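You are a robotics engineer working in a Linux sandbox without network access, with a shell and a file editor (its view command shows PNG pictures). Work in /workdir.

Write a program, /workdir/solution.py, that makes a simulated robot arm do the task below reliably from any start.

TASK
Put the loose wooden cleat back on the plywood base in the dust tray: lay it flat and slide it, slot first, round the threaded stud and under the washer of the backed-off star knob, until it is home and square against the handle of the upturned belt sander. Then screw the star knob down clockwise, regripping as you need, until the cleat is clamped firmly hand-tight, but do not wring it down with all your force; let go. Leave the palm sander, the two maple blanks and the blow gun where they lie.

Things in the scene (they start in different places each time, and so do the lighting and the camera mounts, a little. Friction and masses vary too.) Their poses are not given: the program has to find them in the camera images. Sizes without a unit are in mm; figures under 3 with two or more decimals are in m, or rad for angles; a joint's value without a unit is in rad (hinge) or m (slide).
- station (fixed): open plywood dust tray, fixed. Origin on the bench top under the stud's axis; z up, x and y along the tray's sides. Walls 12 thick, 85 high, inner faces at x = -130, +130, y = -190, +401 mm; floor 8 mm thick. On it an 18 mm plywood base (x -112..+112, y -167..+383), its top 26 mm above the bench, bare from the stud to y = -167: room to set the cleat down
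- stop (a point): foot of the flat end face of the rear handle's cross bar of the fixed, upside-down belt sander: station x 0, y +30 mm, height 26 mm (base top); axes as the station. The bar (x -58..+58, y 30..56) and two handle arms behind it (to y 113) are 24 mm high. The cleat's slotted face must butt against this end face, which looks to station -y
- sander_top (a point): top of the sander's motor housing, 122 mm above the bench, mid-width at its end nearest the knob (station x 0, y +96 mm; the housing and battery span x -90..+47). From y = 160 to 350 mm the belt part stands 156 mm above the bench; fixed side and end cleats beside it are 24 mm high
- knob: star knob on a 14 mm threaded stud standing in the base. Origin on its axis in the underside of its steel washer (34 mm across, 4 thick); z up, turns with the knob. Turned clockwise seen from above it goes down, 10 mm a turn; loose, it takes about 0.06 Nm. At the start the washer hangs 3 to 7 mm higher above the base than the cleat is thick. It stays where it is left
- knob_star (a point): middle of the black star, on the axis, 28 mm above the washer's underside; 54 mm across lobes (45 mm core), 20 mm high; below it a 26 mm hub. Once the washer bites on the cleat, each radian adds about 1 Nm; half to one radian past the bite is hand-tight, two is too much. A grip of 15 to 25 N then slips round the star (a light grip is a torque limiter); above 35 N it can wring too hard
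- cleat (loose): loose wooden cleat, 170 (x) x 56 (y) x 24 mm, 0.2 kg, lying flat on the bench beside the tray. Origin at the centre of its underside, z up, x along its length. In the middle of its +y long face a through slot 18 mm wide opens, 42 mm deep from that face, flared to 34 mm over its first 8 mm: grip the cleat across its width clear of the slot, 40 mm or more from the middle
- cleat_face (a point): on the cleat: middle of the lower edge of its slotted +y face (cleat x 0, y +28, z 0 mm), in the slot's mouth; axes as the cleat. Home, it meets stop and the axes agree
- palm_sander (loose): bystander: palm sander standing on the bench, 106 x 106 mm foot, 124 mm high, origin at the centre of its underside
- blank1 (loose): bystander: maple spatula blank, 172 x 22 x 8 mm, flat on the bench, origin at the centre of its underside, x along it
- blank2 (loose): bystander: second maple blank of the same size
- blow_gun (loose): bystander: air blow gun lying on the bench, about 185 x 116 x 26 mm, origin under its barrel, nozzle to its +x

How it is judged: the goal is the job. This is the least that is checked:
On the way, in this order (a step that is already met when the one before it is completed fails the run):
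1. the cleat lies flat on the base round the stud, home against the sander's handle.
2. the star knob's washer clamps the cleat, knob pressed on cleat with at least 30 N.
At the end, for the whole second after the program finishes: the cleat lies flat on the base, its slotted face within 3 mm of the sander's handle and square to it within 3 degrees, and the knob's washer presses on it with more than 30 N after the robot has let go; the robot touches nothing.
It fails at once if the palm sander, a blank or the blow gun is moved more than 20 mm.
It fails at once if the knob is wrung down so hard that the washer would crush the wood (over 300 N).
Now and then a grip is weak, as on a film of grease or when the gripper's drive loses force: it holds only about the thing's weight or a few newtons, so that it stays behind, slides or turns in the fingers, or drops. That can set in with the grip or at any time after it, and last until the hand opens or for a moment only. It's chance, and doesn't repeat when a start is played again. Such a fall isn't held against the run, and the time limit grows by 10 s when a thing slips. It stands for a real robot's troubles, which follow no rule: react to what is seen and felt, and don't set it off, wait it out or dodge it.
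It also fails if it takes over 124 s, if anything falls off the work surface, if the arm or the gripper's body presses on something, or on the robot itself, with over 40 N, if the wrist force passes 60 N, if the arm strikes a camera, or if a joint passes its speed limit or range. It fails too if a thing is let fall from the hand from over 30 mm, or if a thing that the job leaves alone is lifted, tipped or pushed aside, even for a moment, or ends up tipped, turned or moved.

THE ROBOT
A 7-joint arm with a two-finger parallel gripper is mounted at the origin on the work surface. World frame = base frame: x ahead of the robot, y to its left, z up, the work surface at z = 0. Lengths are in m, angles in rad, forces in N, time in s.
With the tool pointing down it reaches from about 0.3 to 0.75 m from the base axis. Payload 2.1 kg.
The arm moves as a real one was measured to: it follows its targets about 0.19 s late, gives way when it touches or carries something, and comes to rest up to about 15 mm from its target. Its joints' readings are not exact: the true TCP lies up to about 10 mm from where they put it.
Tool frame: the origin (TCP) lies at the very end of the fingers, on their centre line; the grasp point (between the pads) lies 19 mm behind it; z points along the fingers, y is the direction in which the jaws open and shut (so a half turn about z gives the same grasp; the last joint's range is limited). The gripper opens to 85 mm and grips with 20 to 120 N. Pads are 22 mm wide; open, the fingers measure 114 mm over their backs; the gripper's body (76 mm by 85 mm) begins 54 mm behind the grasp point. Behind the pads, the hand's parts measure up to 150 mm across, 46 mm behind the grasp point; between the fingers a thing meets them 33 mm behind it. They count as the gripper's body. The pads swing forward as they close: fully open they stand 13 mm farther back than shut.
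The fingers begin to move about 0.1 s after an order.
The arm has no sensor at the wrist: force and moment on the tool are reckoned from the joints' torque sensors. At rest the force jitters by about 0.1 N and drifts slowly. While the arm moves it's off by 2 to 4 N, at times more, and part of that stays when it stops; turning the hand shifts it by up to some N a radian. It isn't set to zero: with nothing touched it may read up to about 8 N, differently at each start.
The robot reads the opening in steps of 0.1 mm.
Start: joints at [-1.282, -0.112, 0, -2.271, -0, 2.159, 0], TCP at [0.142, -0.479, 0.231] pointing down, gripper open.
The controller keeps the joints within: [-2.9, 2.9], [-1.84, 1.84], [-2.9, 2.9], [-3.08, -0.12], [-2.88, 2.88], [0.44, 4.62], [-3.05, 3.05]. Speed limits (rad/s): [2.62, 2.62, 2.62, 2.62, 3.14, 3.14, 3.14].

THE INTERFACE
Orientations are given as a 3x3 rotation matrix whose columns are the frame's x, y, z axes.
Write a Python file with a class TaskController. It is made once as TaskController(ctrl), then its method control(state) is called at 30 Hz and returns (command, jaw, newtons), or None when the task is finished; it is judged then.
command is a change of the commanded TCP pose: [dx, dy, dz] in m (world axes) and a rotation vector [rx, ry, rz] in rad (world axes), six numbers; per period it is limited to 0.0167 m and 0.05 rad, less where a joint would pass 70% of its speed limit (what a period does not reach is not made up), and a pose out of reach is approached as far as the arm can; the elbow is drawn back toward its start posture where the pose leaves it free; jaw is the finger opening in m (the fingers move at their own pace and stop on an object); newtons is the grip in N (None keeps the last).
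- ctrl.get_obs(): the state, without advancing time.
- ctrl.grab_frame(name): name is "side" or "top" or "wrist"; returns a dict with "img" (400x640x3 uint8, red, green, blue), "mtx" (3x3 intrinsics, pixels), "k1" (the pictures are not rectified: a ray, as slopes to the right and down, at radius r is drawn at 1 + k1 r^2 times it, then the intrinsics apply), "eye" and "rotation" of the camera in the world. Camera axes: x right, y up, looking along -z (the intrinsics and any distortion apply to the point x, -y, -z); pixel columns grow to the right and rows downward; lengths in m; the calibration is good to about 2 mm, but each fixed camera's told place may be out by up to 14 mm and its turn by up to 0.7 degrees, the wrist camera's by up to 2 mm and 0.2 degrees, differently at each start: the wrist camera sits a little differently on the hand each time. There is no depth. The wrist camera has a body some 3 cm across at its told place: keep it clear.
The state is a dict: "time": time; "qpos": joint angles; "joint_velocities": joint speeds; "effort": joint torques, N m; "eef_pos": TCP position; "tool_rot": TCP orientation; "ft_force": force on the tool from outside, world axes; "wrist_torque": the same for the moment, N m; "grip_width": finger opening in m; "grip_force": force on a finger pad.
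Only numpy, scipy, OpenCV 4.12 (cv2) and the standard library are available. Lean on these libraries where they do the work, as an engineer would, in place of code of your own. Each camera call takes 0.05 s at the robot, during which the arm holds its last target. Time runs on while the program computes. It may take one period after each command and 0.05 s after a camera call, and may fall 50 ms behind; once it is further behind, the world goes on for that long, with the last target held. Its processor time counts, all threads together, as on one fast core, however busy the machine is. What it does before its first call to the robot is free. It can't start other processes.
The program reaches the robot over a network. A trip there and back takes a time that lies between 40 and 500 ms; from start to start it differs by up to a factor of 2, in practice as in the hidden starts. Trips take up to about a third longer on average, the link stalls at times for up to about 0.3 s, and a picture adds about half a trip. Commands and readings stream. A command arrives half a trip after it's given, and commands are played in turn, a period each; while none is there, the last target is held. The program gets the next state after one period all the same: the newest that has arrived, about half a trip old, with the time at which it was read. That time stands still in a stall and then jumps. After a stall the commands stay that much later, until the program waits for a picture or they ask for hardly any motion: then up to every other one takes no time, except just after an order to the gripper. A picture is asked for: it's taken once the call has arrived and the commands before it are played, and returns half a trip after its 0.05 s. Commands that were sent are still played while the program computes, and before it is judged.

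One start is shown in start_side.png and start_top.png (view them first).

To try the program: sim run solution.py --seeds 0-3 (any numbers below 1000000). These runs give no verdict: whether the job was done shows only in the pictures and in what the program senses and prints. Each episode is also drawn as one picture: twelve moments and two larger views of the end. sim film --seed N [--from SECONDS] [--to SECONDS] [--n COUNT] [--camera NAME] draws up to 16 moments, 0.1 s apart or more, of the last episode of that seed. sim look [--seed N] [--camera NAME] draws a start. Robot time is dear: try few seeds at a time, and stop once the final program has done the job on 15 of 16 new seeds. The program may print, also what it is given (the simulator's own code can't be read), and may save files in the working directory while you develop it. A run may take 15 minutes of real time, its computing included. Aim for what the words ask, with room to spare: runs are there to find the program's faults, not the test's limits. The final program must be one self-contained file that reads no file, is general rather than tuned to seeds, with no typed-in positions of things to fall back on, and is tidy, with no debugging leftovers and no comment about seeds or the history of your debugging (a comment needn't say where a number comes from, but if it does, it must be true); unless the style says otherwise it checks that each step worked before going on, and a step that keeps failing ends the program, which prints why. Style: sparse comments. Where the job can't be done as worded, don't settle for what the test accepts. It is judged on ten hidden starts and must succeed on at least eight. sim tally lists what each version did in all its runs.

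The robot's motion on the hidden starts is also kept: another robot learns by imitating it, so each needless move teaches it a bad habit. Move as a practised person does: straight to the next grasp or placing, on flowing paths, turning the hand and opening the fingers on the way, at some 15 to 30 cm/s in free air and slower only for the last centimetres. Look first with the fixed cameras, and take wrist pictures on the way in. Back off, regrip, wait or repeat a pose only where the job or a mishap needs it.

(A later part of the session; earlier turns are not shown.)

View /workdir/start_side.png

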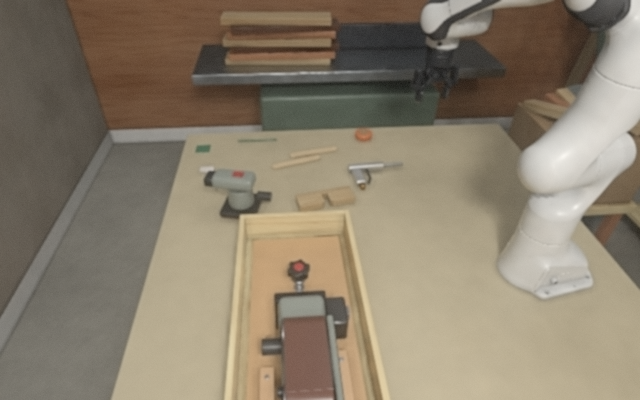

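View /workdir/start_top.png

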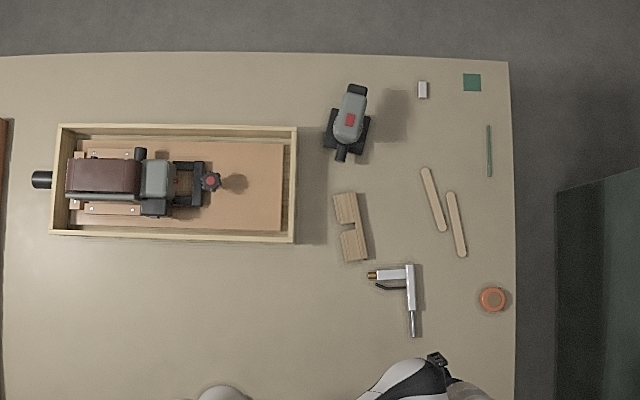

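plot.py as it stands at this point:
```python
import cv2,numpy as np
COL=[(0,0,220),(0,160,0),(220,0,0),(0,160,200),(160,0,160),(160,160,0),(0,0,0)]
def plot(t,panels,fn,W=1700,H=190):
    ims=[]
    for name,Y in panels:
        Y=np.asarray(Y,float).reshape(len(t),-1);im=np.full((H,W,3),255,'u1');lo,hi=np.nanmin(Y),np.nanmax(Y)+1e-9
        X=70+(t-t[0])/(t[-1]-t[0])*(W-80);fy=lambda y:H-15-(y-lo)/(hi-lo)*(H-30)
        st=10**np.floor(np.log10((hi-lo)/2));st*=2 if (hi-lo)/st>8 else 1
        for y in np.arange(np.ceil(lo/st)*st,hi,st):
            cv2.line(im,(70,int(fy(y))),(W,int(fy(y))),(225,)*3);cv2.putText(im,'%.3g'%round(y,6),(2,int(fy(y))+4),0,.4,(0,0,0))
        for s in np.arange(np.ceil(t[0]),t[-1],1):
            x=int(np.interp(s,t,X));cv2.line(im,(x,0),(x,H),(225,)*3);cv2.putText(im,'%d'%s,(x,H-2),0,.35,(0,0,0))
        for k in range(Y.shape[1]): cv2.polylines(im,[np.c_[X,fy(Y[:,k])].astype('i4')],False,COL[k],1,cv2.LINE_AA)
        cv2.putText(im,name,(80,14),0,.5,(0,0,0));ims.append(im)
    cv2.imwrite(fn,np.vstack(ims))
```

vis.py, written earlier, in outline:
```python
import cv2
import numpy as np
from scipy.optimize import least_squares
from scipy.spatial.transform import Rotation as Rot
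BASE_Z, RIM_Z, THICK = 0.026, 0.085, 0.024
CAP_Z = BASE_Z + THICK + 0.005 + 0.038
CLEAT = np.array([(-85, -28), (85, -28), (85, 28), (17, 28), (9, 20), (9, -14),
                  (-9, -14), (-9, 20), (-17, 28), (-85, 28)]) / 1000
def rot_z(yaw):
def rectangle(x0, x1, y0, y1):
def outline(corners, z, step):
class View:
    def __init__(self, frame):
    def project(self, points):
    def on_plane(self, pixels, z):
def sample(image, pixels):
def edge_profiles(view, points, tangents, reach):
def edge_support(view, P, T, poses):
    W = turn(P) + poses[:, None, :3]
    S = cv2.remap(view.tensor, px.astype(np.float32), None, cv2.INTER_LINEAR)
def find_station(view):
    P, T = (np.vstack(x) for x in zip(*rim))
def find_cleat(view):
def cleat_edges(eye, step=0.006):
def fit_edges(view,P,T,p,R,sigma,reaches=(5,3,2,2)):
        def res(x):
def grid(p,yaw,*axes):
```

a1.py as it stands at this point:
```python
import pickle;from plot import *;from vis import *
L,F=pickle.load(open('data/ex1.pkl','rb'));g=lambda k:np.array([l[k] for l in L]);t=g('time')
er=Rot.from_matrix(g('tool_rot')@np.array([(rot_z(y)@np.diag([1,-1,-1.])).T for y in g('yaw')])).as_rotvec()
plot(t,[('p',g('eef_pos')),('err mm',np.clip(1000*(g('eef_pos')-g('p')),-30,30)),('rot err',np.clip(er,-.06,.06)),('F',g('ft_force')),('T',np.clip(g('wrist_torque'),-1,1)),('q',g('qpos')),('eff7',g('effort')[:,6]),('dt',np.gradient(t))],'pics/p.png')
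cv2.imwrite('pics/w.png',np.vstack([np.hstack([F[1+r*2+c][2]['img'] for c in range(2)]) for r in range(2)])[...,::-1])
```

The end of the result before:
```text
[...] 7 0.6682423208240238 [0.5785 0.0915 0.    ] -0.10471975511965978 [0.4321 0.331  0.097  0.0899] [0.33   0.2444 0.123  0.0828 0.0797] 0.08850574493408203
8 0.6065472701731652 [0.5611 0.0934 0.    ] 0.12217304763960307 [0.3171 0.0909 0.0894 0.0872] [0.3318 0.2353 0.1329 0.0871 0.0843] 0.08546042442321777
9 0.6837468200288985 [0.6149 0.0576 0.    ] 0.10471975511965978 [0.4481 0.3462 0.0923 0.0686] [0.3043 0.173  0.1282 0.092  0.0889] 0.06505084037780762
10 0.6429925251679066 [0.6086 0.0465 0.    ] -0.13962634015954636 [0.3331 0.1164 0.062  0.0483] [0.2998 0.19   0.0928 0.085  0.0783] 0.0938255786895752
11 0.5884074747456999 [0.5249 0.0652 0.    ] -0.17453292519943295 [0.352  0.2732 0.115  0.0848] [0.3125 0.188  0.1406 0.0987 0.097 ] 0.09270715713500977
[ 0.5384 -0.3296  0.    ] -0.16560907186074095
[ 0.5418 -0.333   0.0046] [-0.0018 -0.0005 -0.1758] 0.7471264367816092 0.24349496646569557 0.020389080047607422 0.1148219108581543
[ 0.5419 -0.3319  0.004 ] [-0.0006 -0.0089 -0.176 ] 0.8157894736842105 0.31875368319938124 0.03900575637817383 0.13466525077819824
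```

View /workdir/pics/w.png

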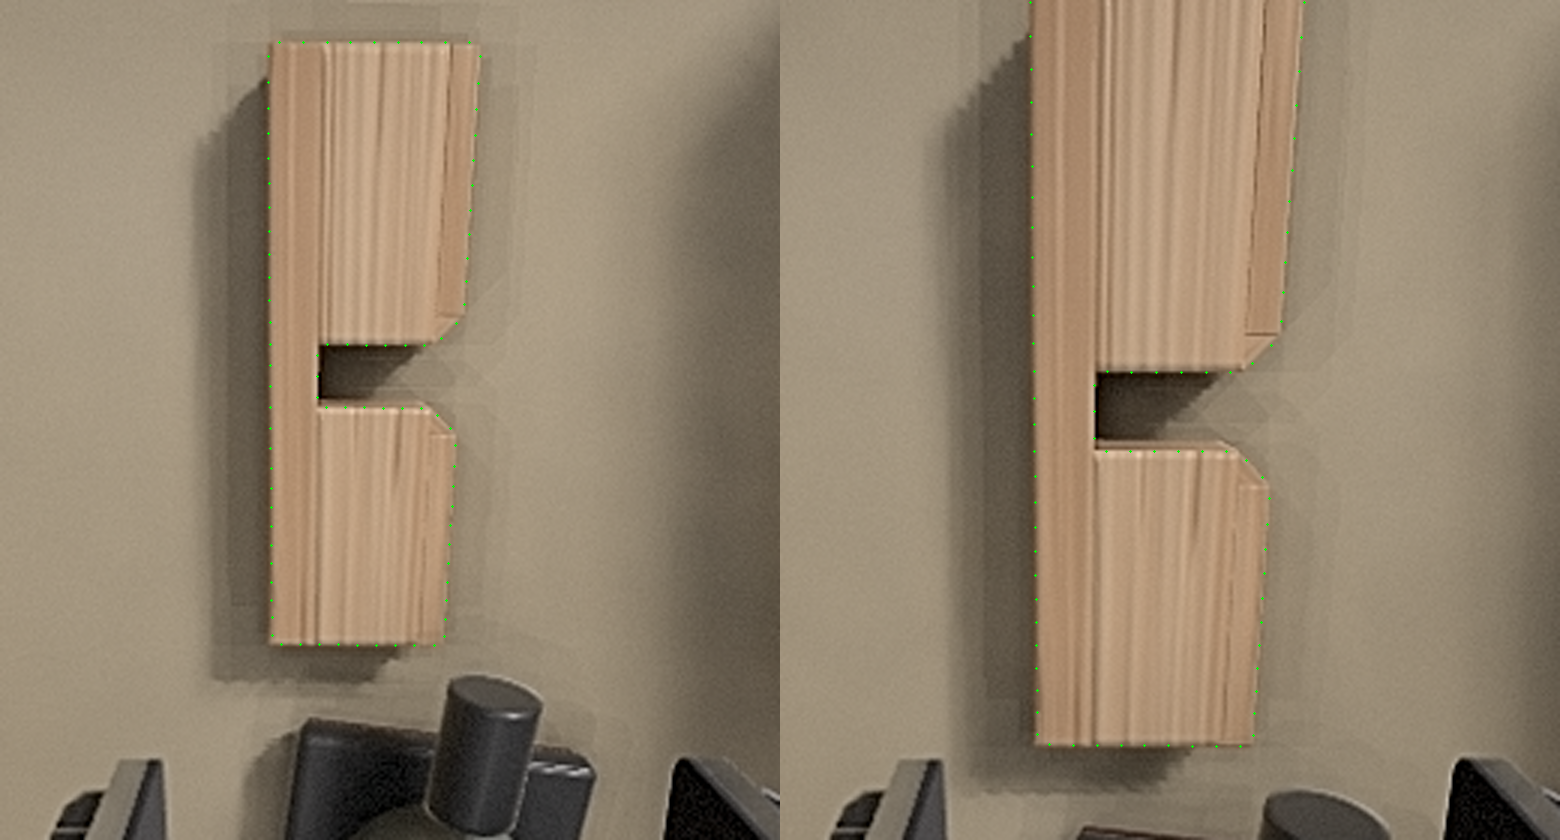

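```bash
cd /workdir; cat vis.py > ex2.py; cat >> ex2.py <<'E'
import pickle
def down(yaw): return rot_z(yaw)@np.diag([1,-1,-1.])
def cap(v,S,dz):
    u=v.project(S+[0,0,CAP_Z]);n,lab,st,c=cv2.connectedComponentsWithStats((v.red>.45).astype('u1'))
    d=np.linalg.norm(c-u,axis=1)+1e3*(st[:,4]<200);d[0]=1e9
    return v.on_plane(c[d.argmin()],CAP_Z+dz)[0]-[0,0,CAP_Z]
class TaskController:
    def __init__(s,c):
        s.c=c;s.log=[];s.frames=[];s.g=s.run();s.jaw=.085;s.N=80;s.b=np.zeros(6);s.info={}
    def pic(s,n='wrist'):
        f=s.c.grab_frame(n);s.frames.append((n,len(s.log),f));return View(f)
    def go(s,p,yaw,T,w,lin=False):
        p0,y0=s.p.copy(),s.yaw;n=int(T*30)
        for i in range(1,n+1):
            u=i/n
            if not lin:u=u**3*(10-15*u+6*u*u)
            s.p=p0+(np.array(p)-p0)*u;s.yaw=y0+(yaw-y0)*u;yield 1
        for i in range(int(w*30)): yield 1
    def fix(s):
        e=np.r_[s.p-s.st['eef_pos'],Rot.from_matrix(down(s.yaw)@s.st['tool_rot'].T).as_rotvec()]
        print('err',e.round(4))
        for i in range(24):
            if i<6:s.b+=e/6
            yield 1
    def run(s):
        s.p=s.st['eef_pos'].copy();R=s.st['tool_rot'];s.yaw=np.arctan2(R[1,0],R[0,0]);s.cp=s.p.copy();s.cR=R.copy()
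        v=s.pic('top');_,S,sy,*_=find_station(v);_,C,cy=find_cleat(v)
        g=C+rot_z(cy)@[.065,0,0]
        yield from s.go(g+[0,0,.14],cy,2.4,.3)
        C2,R,q,*_=refine_cleat(s.pic(),C,cy);cy=np.arctan2(R[1,0],R[0,0]);S=S+C2-C;dz=C2[2];print(C,C2,q)
        g=C2+rot_z(cy)@[.075,0,0.001]
        yield from s.go(g+[0,0,.03],cy,.9,.8);yield from s.fix()
        yield from s.go(g,cy,.6,.8);s.pic()
        s.jaw=0.04;yield from s.go(g,cy,0,1);s.pic()
        yield from s.go(g+[0,0,.115],cy,1,.5);s.pic()
        h=S+rot_z(sy)@[.075,-.085,0]
        yield from s.go(h+[0,0,.115],sy,1.6,.5);S=cap(s.pic(),S,dz);print(S)
        s.info=dict(S=S,sy=sy,C=C2,cy=cy)
        h=S+rot_z(sy)@[.075,-.07,0]
        yield from s.go(h+[0,0,.05],sy,.8,.8);yield from s.fix();s.pic()
        yield from s.go(h+[0,0,.021],sy,1,1);s.pic()
        yield from s.go(S+rot_z(sy)@[.075,.012,.021],sy,2.5,1);s.pic()
        yield from s.go(S+rot_z(sy)@[.075,.004,.026],sy,.5,.2)
        s.jaw=.085;yield from s.go(s.p,sy,0,.7);s.pic()
        yield from s.go(s.p+[0,0,.09],sy,.8,0)
        y0=np.arctan2(S[1],S[0])+2.7
        yield from s.go(S+[0,0,.125],y0,3.6,.8);s.pic()
        yield from s.go(S+[0,0,.085],y0,.6,.8);yield from s.fix()
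        yield from s.go(S+[0,0,.064],y0,.6,.8);s.pic()
        s.jaw=.03;s.N=20;yield from s.go(s.p,y0,0,1.2);s.pic()
        yield from s.go(s.p-[0,0,.006],y0-5.5,8,1.,True);s.pic()
        s.jaw=.085;yield from s.go(s.p,s.yaw,0,1)
        yield from s.go(s.p+[0,0,.07],s.yaw,.8,.8);s.pic()
    def control(s,st):
        s.st=st
        if next(s.g,None) is None:
            pickle.dump((s.log,s.frames,s.info),open('/workdir/data/ex2.pkl','wb'));return None
        p=s.p+s.b[:3];R=Rot.from_rotvec(s.b[3:]).as_matrix()@down(s.yaw)
        d=np.r_[p-s.cp,Rot.from_matrix(R@s.cR.T).as_rotvec()];s.cp,s.cR=p,R
        s.log.append(dict(st,p=s.p.copy(),yaw=s.yaw,cp=p,cR=R))
        return d,s.jaw,s.N
E
sim run ex2.py --seeds 1
cat > a1.py <<'E'
import pickle;from plot import *;from vis import *
L,F,I=pickle.load(open('data/ex2.pkl','rb'));g=lambda k:np.array([l[k] for l in L]);t=g('time')
er=Rot.from_matrix(g('tool_rot')@g('cR').transpose(0,2,1)).as_rotvec()
plot(t,[('p',g('eef_pos')),('err mm',np.clip(1000*(g('eef_pos')-g('cp')),-15,15)),('rot err',np.clip(er,-.05,.05)),('F',g('ft_force')),('T',np.clip(g('wrist_torque'),-2,2)),('q',g('qpos')),('w',np.clip(g('grip_width'),.044,.06)),('gf',g('grip_force'))],'pics/p.png')
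F=F+[F[0]];print(len(F),I)
cv2.imwrite('pics/w.png',np.vstack([np.hstack([F[1+r*3+c][2]['img'] for c in range(3)]) for r in range(5)])[...,::-1])
E
python3 a1.py
```

View /workdir/pics/w.png

View /workdir/pics/p.png

```text
seed 1: ran (50.76 s, 0.17 s of it while the program computed)
  peaks (forces smoothed over 0.04 s; joint_speed as a share of its limit): {'wrist_N': 13.11, 'joint_speed': 0.43}
  printed:
    [ 0.47766975 -0.3294861   0.        ] [ 0.4917318  -0.35977076  0.00370848] 0.7931034482758621
    err [ 0.0031 -0.0025 -0.0017  0.0045 -0.0084  0.0054]
    [0.57793891 0.08925228 0.00370848]
    err [ 0.001   0.0045  0.0052 -0.0019 -0.0007 -0.0209]
    err [-0.002   0.0004 -0.003   0.011  -0.0011  0.0214]
seed 1 drawn, picture: /workdir/pics/film_14_1.png
1 run
16 {'S': array([0.57793891, 0.08925228, 0.00370848]), 'sy': np.float64(0.17453292519943295), 'C': array([ 0.4917318 , -0.35977076,  0.00370848]), 'cy': np.float64(-0.09743927088776021)}
```

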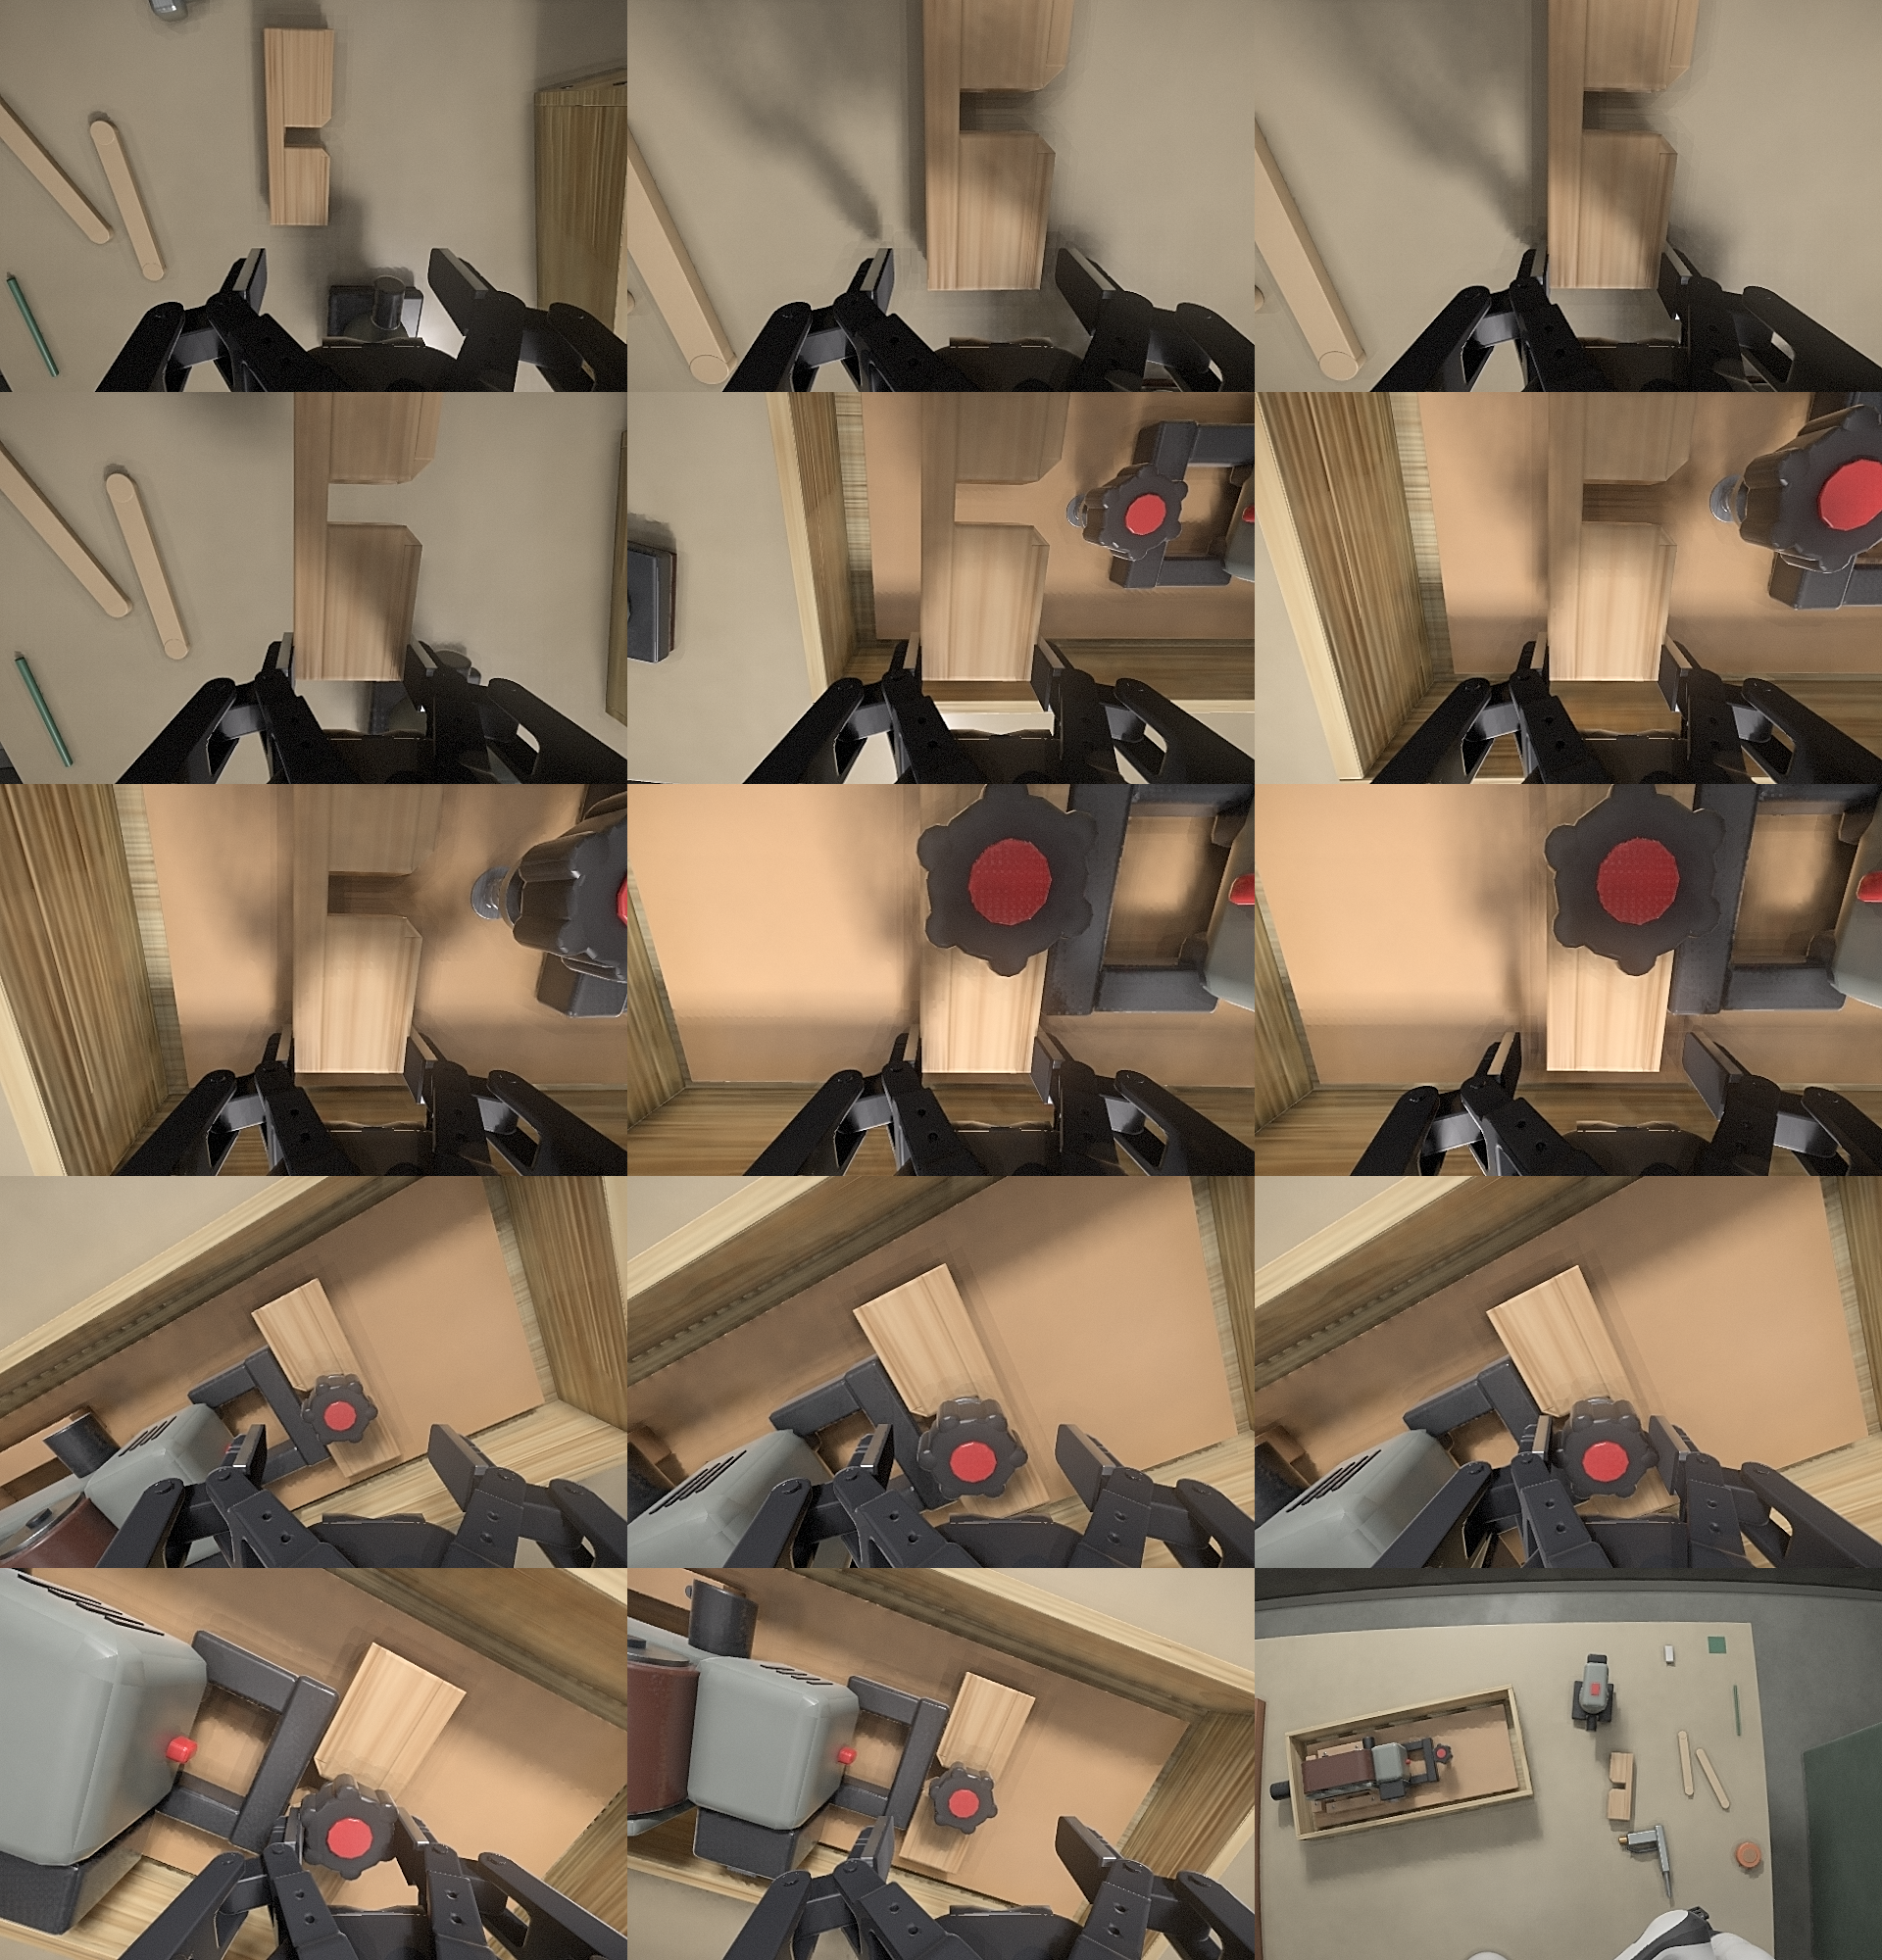

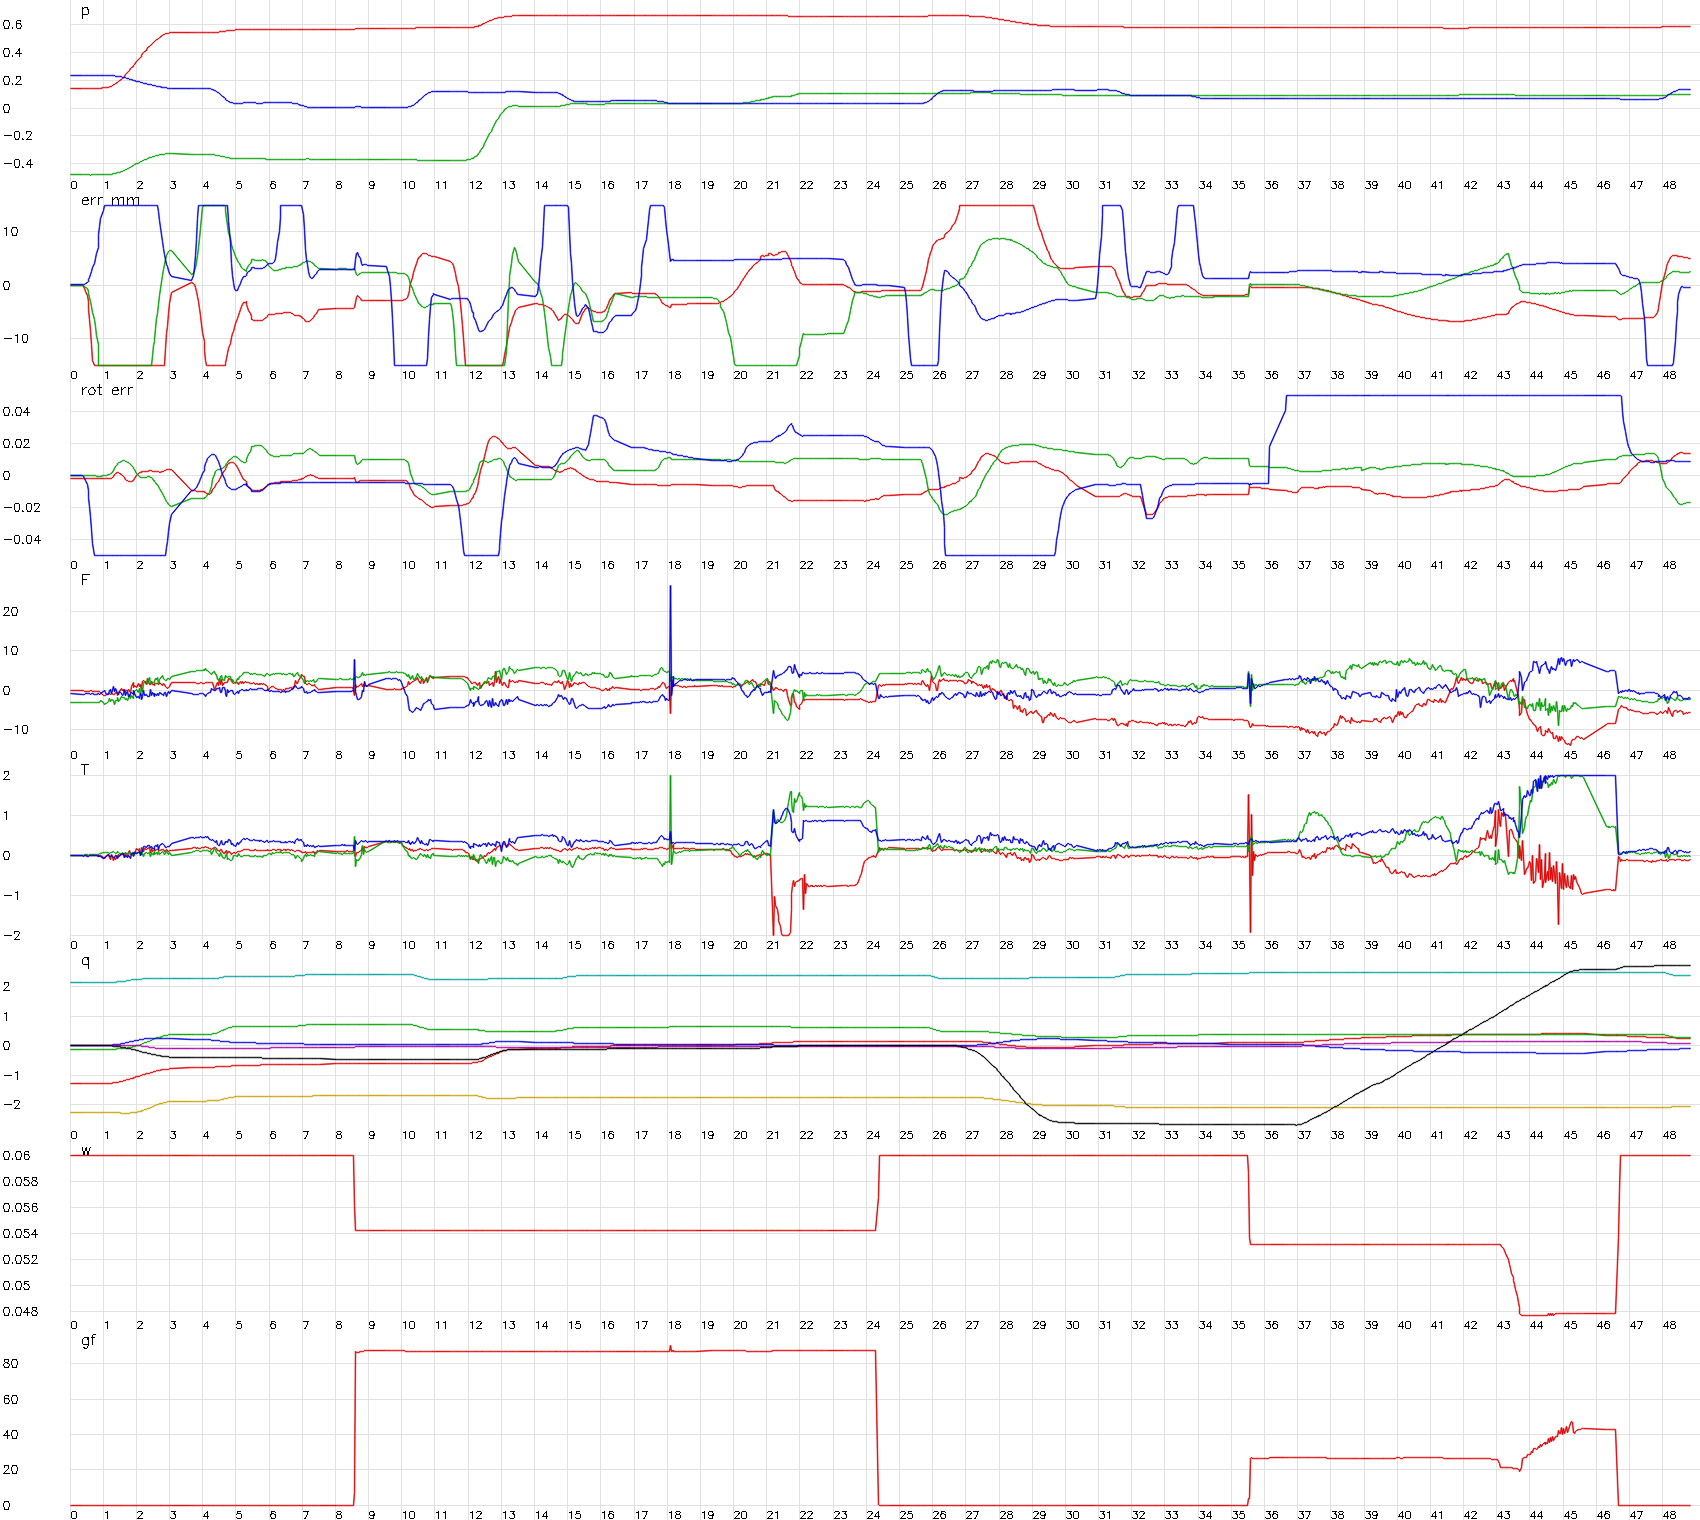

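```bash
cd /workdir; cat > kin.py <<'E'
import numpy as np
DH=[(0,.333,0),(0,0,-1),(0,.316,1),(.0825,0,1),(-.0825,.384,-1),(0,0,1),(.088,0,1)]
def frames(q):
    T=np.eye(4);out=[]
    for (a,d,al),th in zip(DH,q):
        ca,sa=1-abs(al),al;c,s=np.cos(th),np.sin(th)
        T=T@np.array([[c,-s,0,a],[s*ca,c*ca,-sa,-d*sa],[s*sa,c*sa,ca,d*ca],[0,0,0,1]]);out.append(T)
    return np.array(out)
def jac(q,p):
    F=frames(q);z=F[:,:3,2];return np.vstack([np.cross(z,p-F[:,:3,3]).T,z.T])
E
cat > a3.py <<'E'
import pickle;from plot import *;from vis import *;from kin import *
np.set_printoptions(precision=3,suppress=True,linewidth=150)
L,F,I=pickle.load(open('data/ex2.pkl','rb'));g=lambda k:np.array([l[k] for l in L]);t=g('time');q=g('qpos');P=g('eef_pos');R=g('tool_rot')
T=frames(q[500])[-1];print(T[:3,:3].T@(P[500]-T[:3,3]),T[:3,:3].T@R[500])
Ft=np.einsum('nji,nj->ni',R,g('ft_force'));Mt=np.einsum('nji,nj->ni',R,g('wrist_torque'))
m=(t<8)|((t>26)&(t<35))|(t>47)
A=np.c_[Ft,t*0+1];c=np.linalg.lstsq(A[m],Mt[m],rcond=None)[0];print(c.T);rM=Mt-A@c
# gravity regressors
G=[]
for qq in q:
    Fr=frames(qq);cols=[]
    for k in range(1,7):
        for r in np.vstack([np.zeros(3),np.eye(3)]):
            p=Fr[k,:3,3]+Fr[k,:3,:3]@r;j=jac(qq,p)[2].copy();j[k+1:]=0;cols.append(j)
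    G.append(np.array(cols).T)
G=np.array(G)
s=np.zeros_like(q)
for i in range(1,len(q)): s[i]=np.clip(s[i-1]+(q[i]-q[i-1])/.002,-1,1)
for back in (0,.1,.16,.2,.25):
    tau=g('effort')+np.array([jac(q[i],P[i]-back*R[i][:,2]).T@np.r_[L[i]['ft_force'],L[i]['wrist_torque']] for i in range(len(t))])
    X=np.concatenate([G,s[:,:,None]*np.eye(7)],2).reshape(-1,G.shape[2]+7);w=np.linalg.lstsq(X,tau.ravel(),rcond=1e-6)[0];print(back,w[-7:],(tau.ravel()-X@w).std())
    if back==.16: fr=tau-G@w[:-7]
plot(t,[('resM',np.clip(rM,-2.5,2.5)),('Mz',Mt[:,2]),('Ft',Ft),('gf',np.clip(g('grip_force'),15,50))]+[('fr%d'%(j+1),np.c_[np.clip(fr[:,j],-3,3),s[:,j]]) for j in range(7)],'pics/p.png',H=160)
E
python3 a3.py
```

View /workdir/pics/p.png

```text
[ 0.   -0.    0.28] [[ 1. -0.  0.]
 [ 0.  1. -0.]
 [-0.  0.  1.]]
[[ 0.012 -0.029  0.029 -0.017]
 [ 0.021  0.014 -0.08   0.008]
 [-0.022  0.077  0.003 -0.01 ]]
0 [0.611 0.746 0.548 0.753 0.524 0.085 0.306] 0.7472775390759284
0.1 [0.61  0.764 0.577 0.726 0.511 0.161 0.307] 0.6671314811594609
0.16 [0.61  0.775 0.595 0.71  0.503 0.206 0.307] 0.6299055823917556
0.2 [0.61  0.783 0.606 0.699 0.498 0.236 0.307] 0.6105848711798993
0.25 [0.61  0.792 0.621 0.686 0.492 0.274 0.307] 0.5933838664166501
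```

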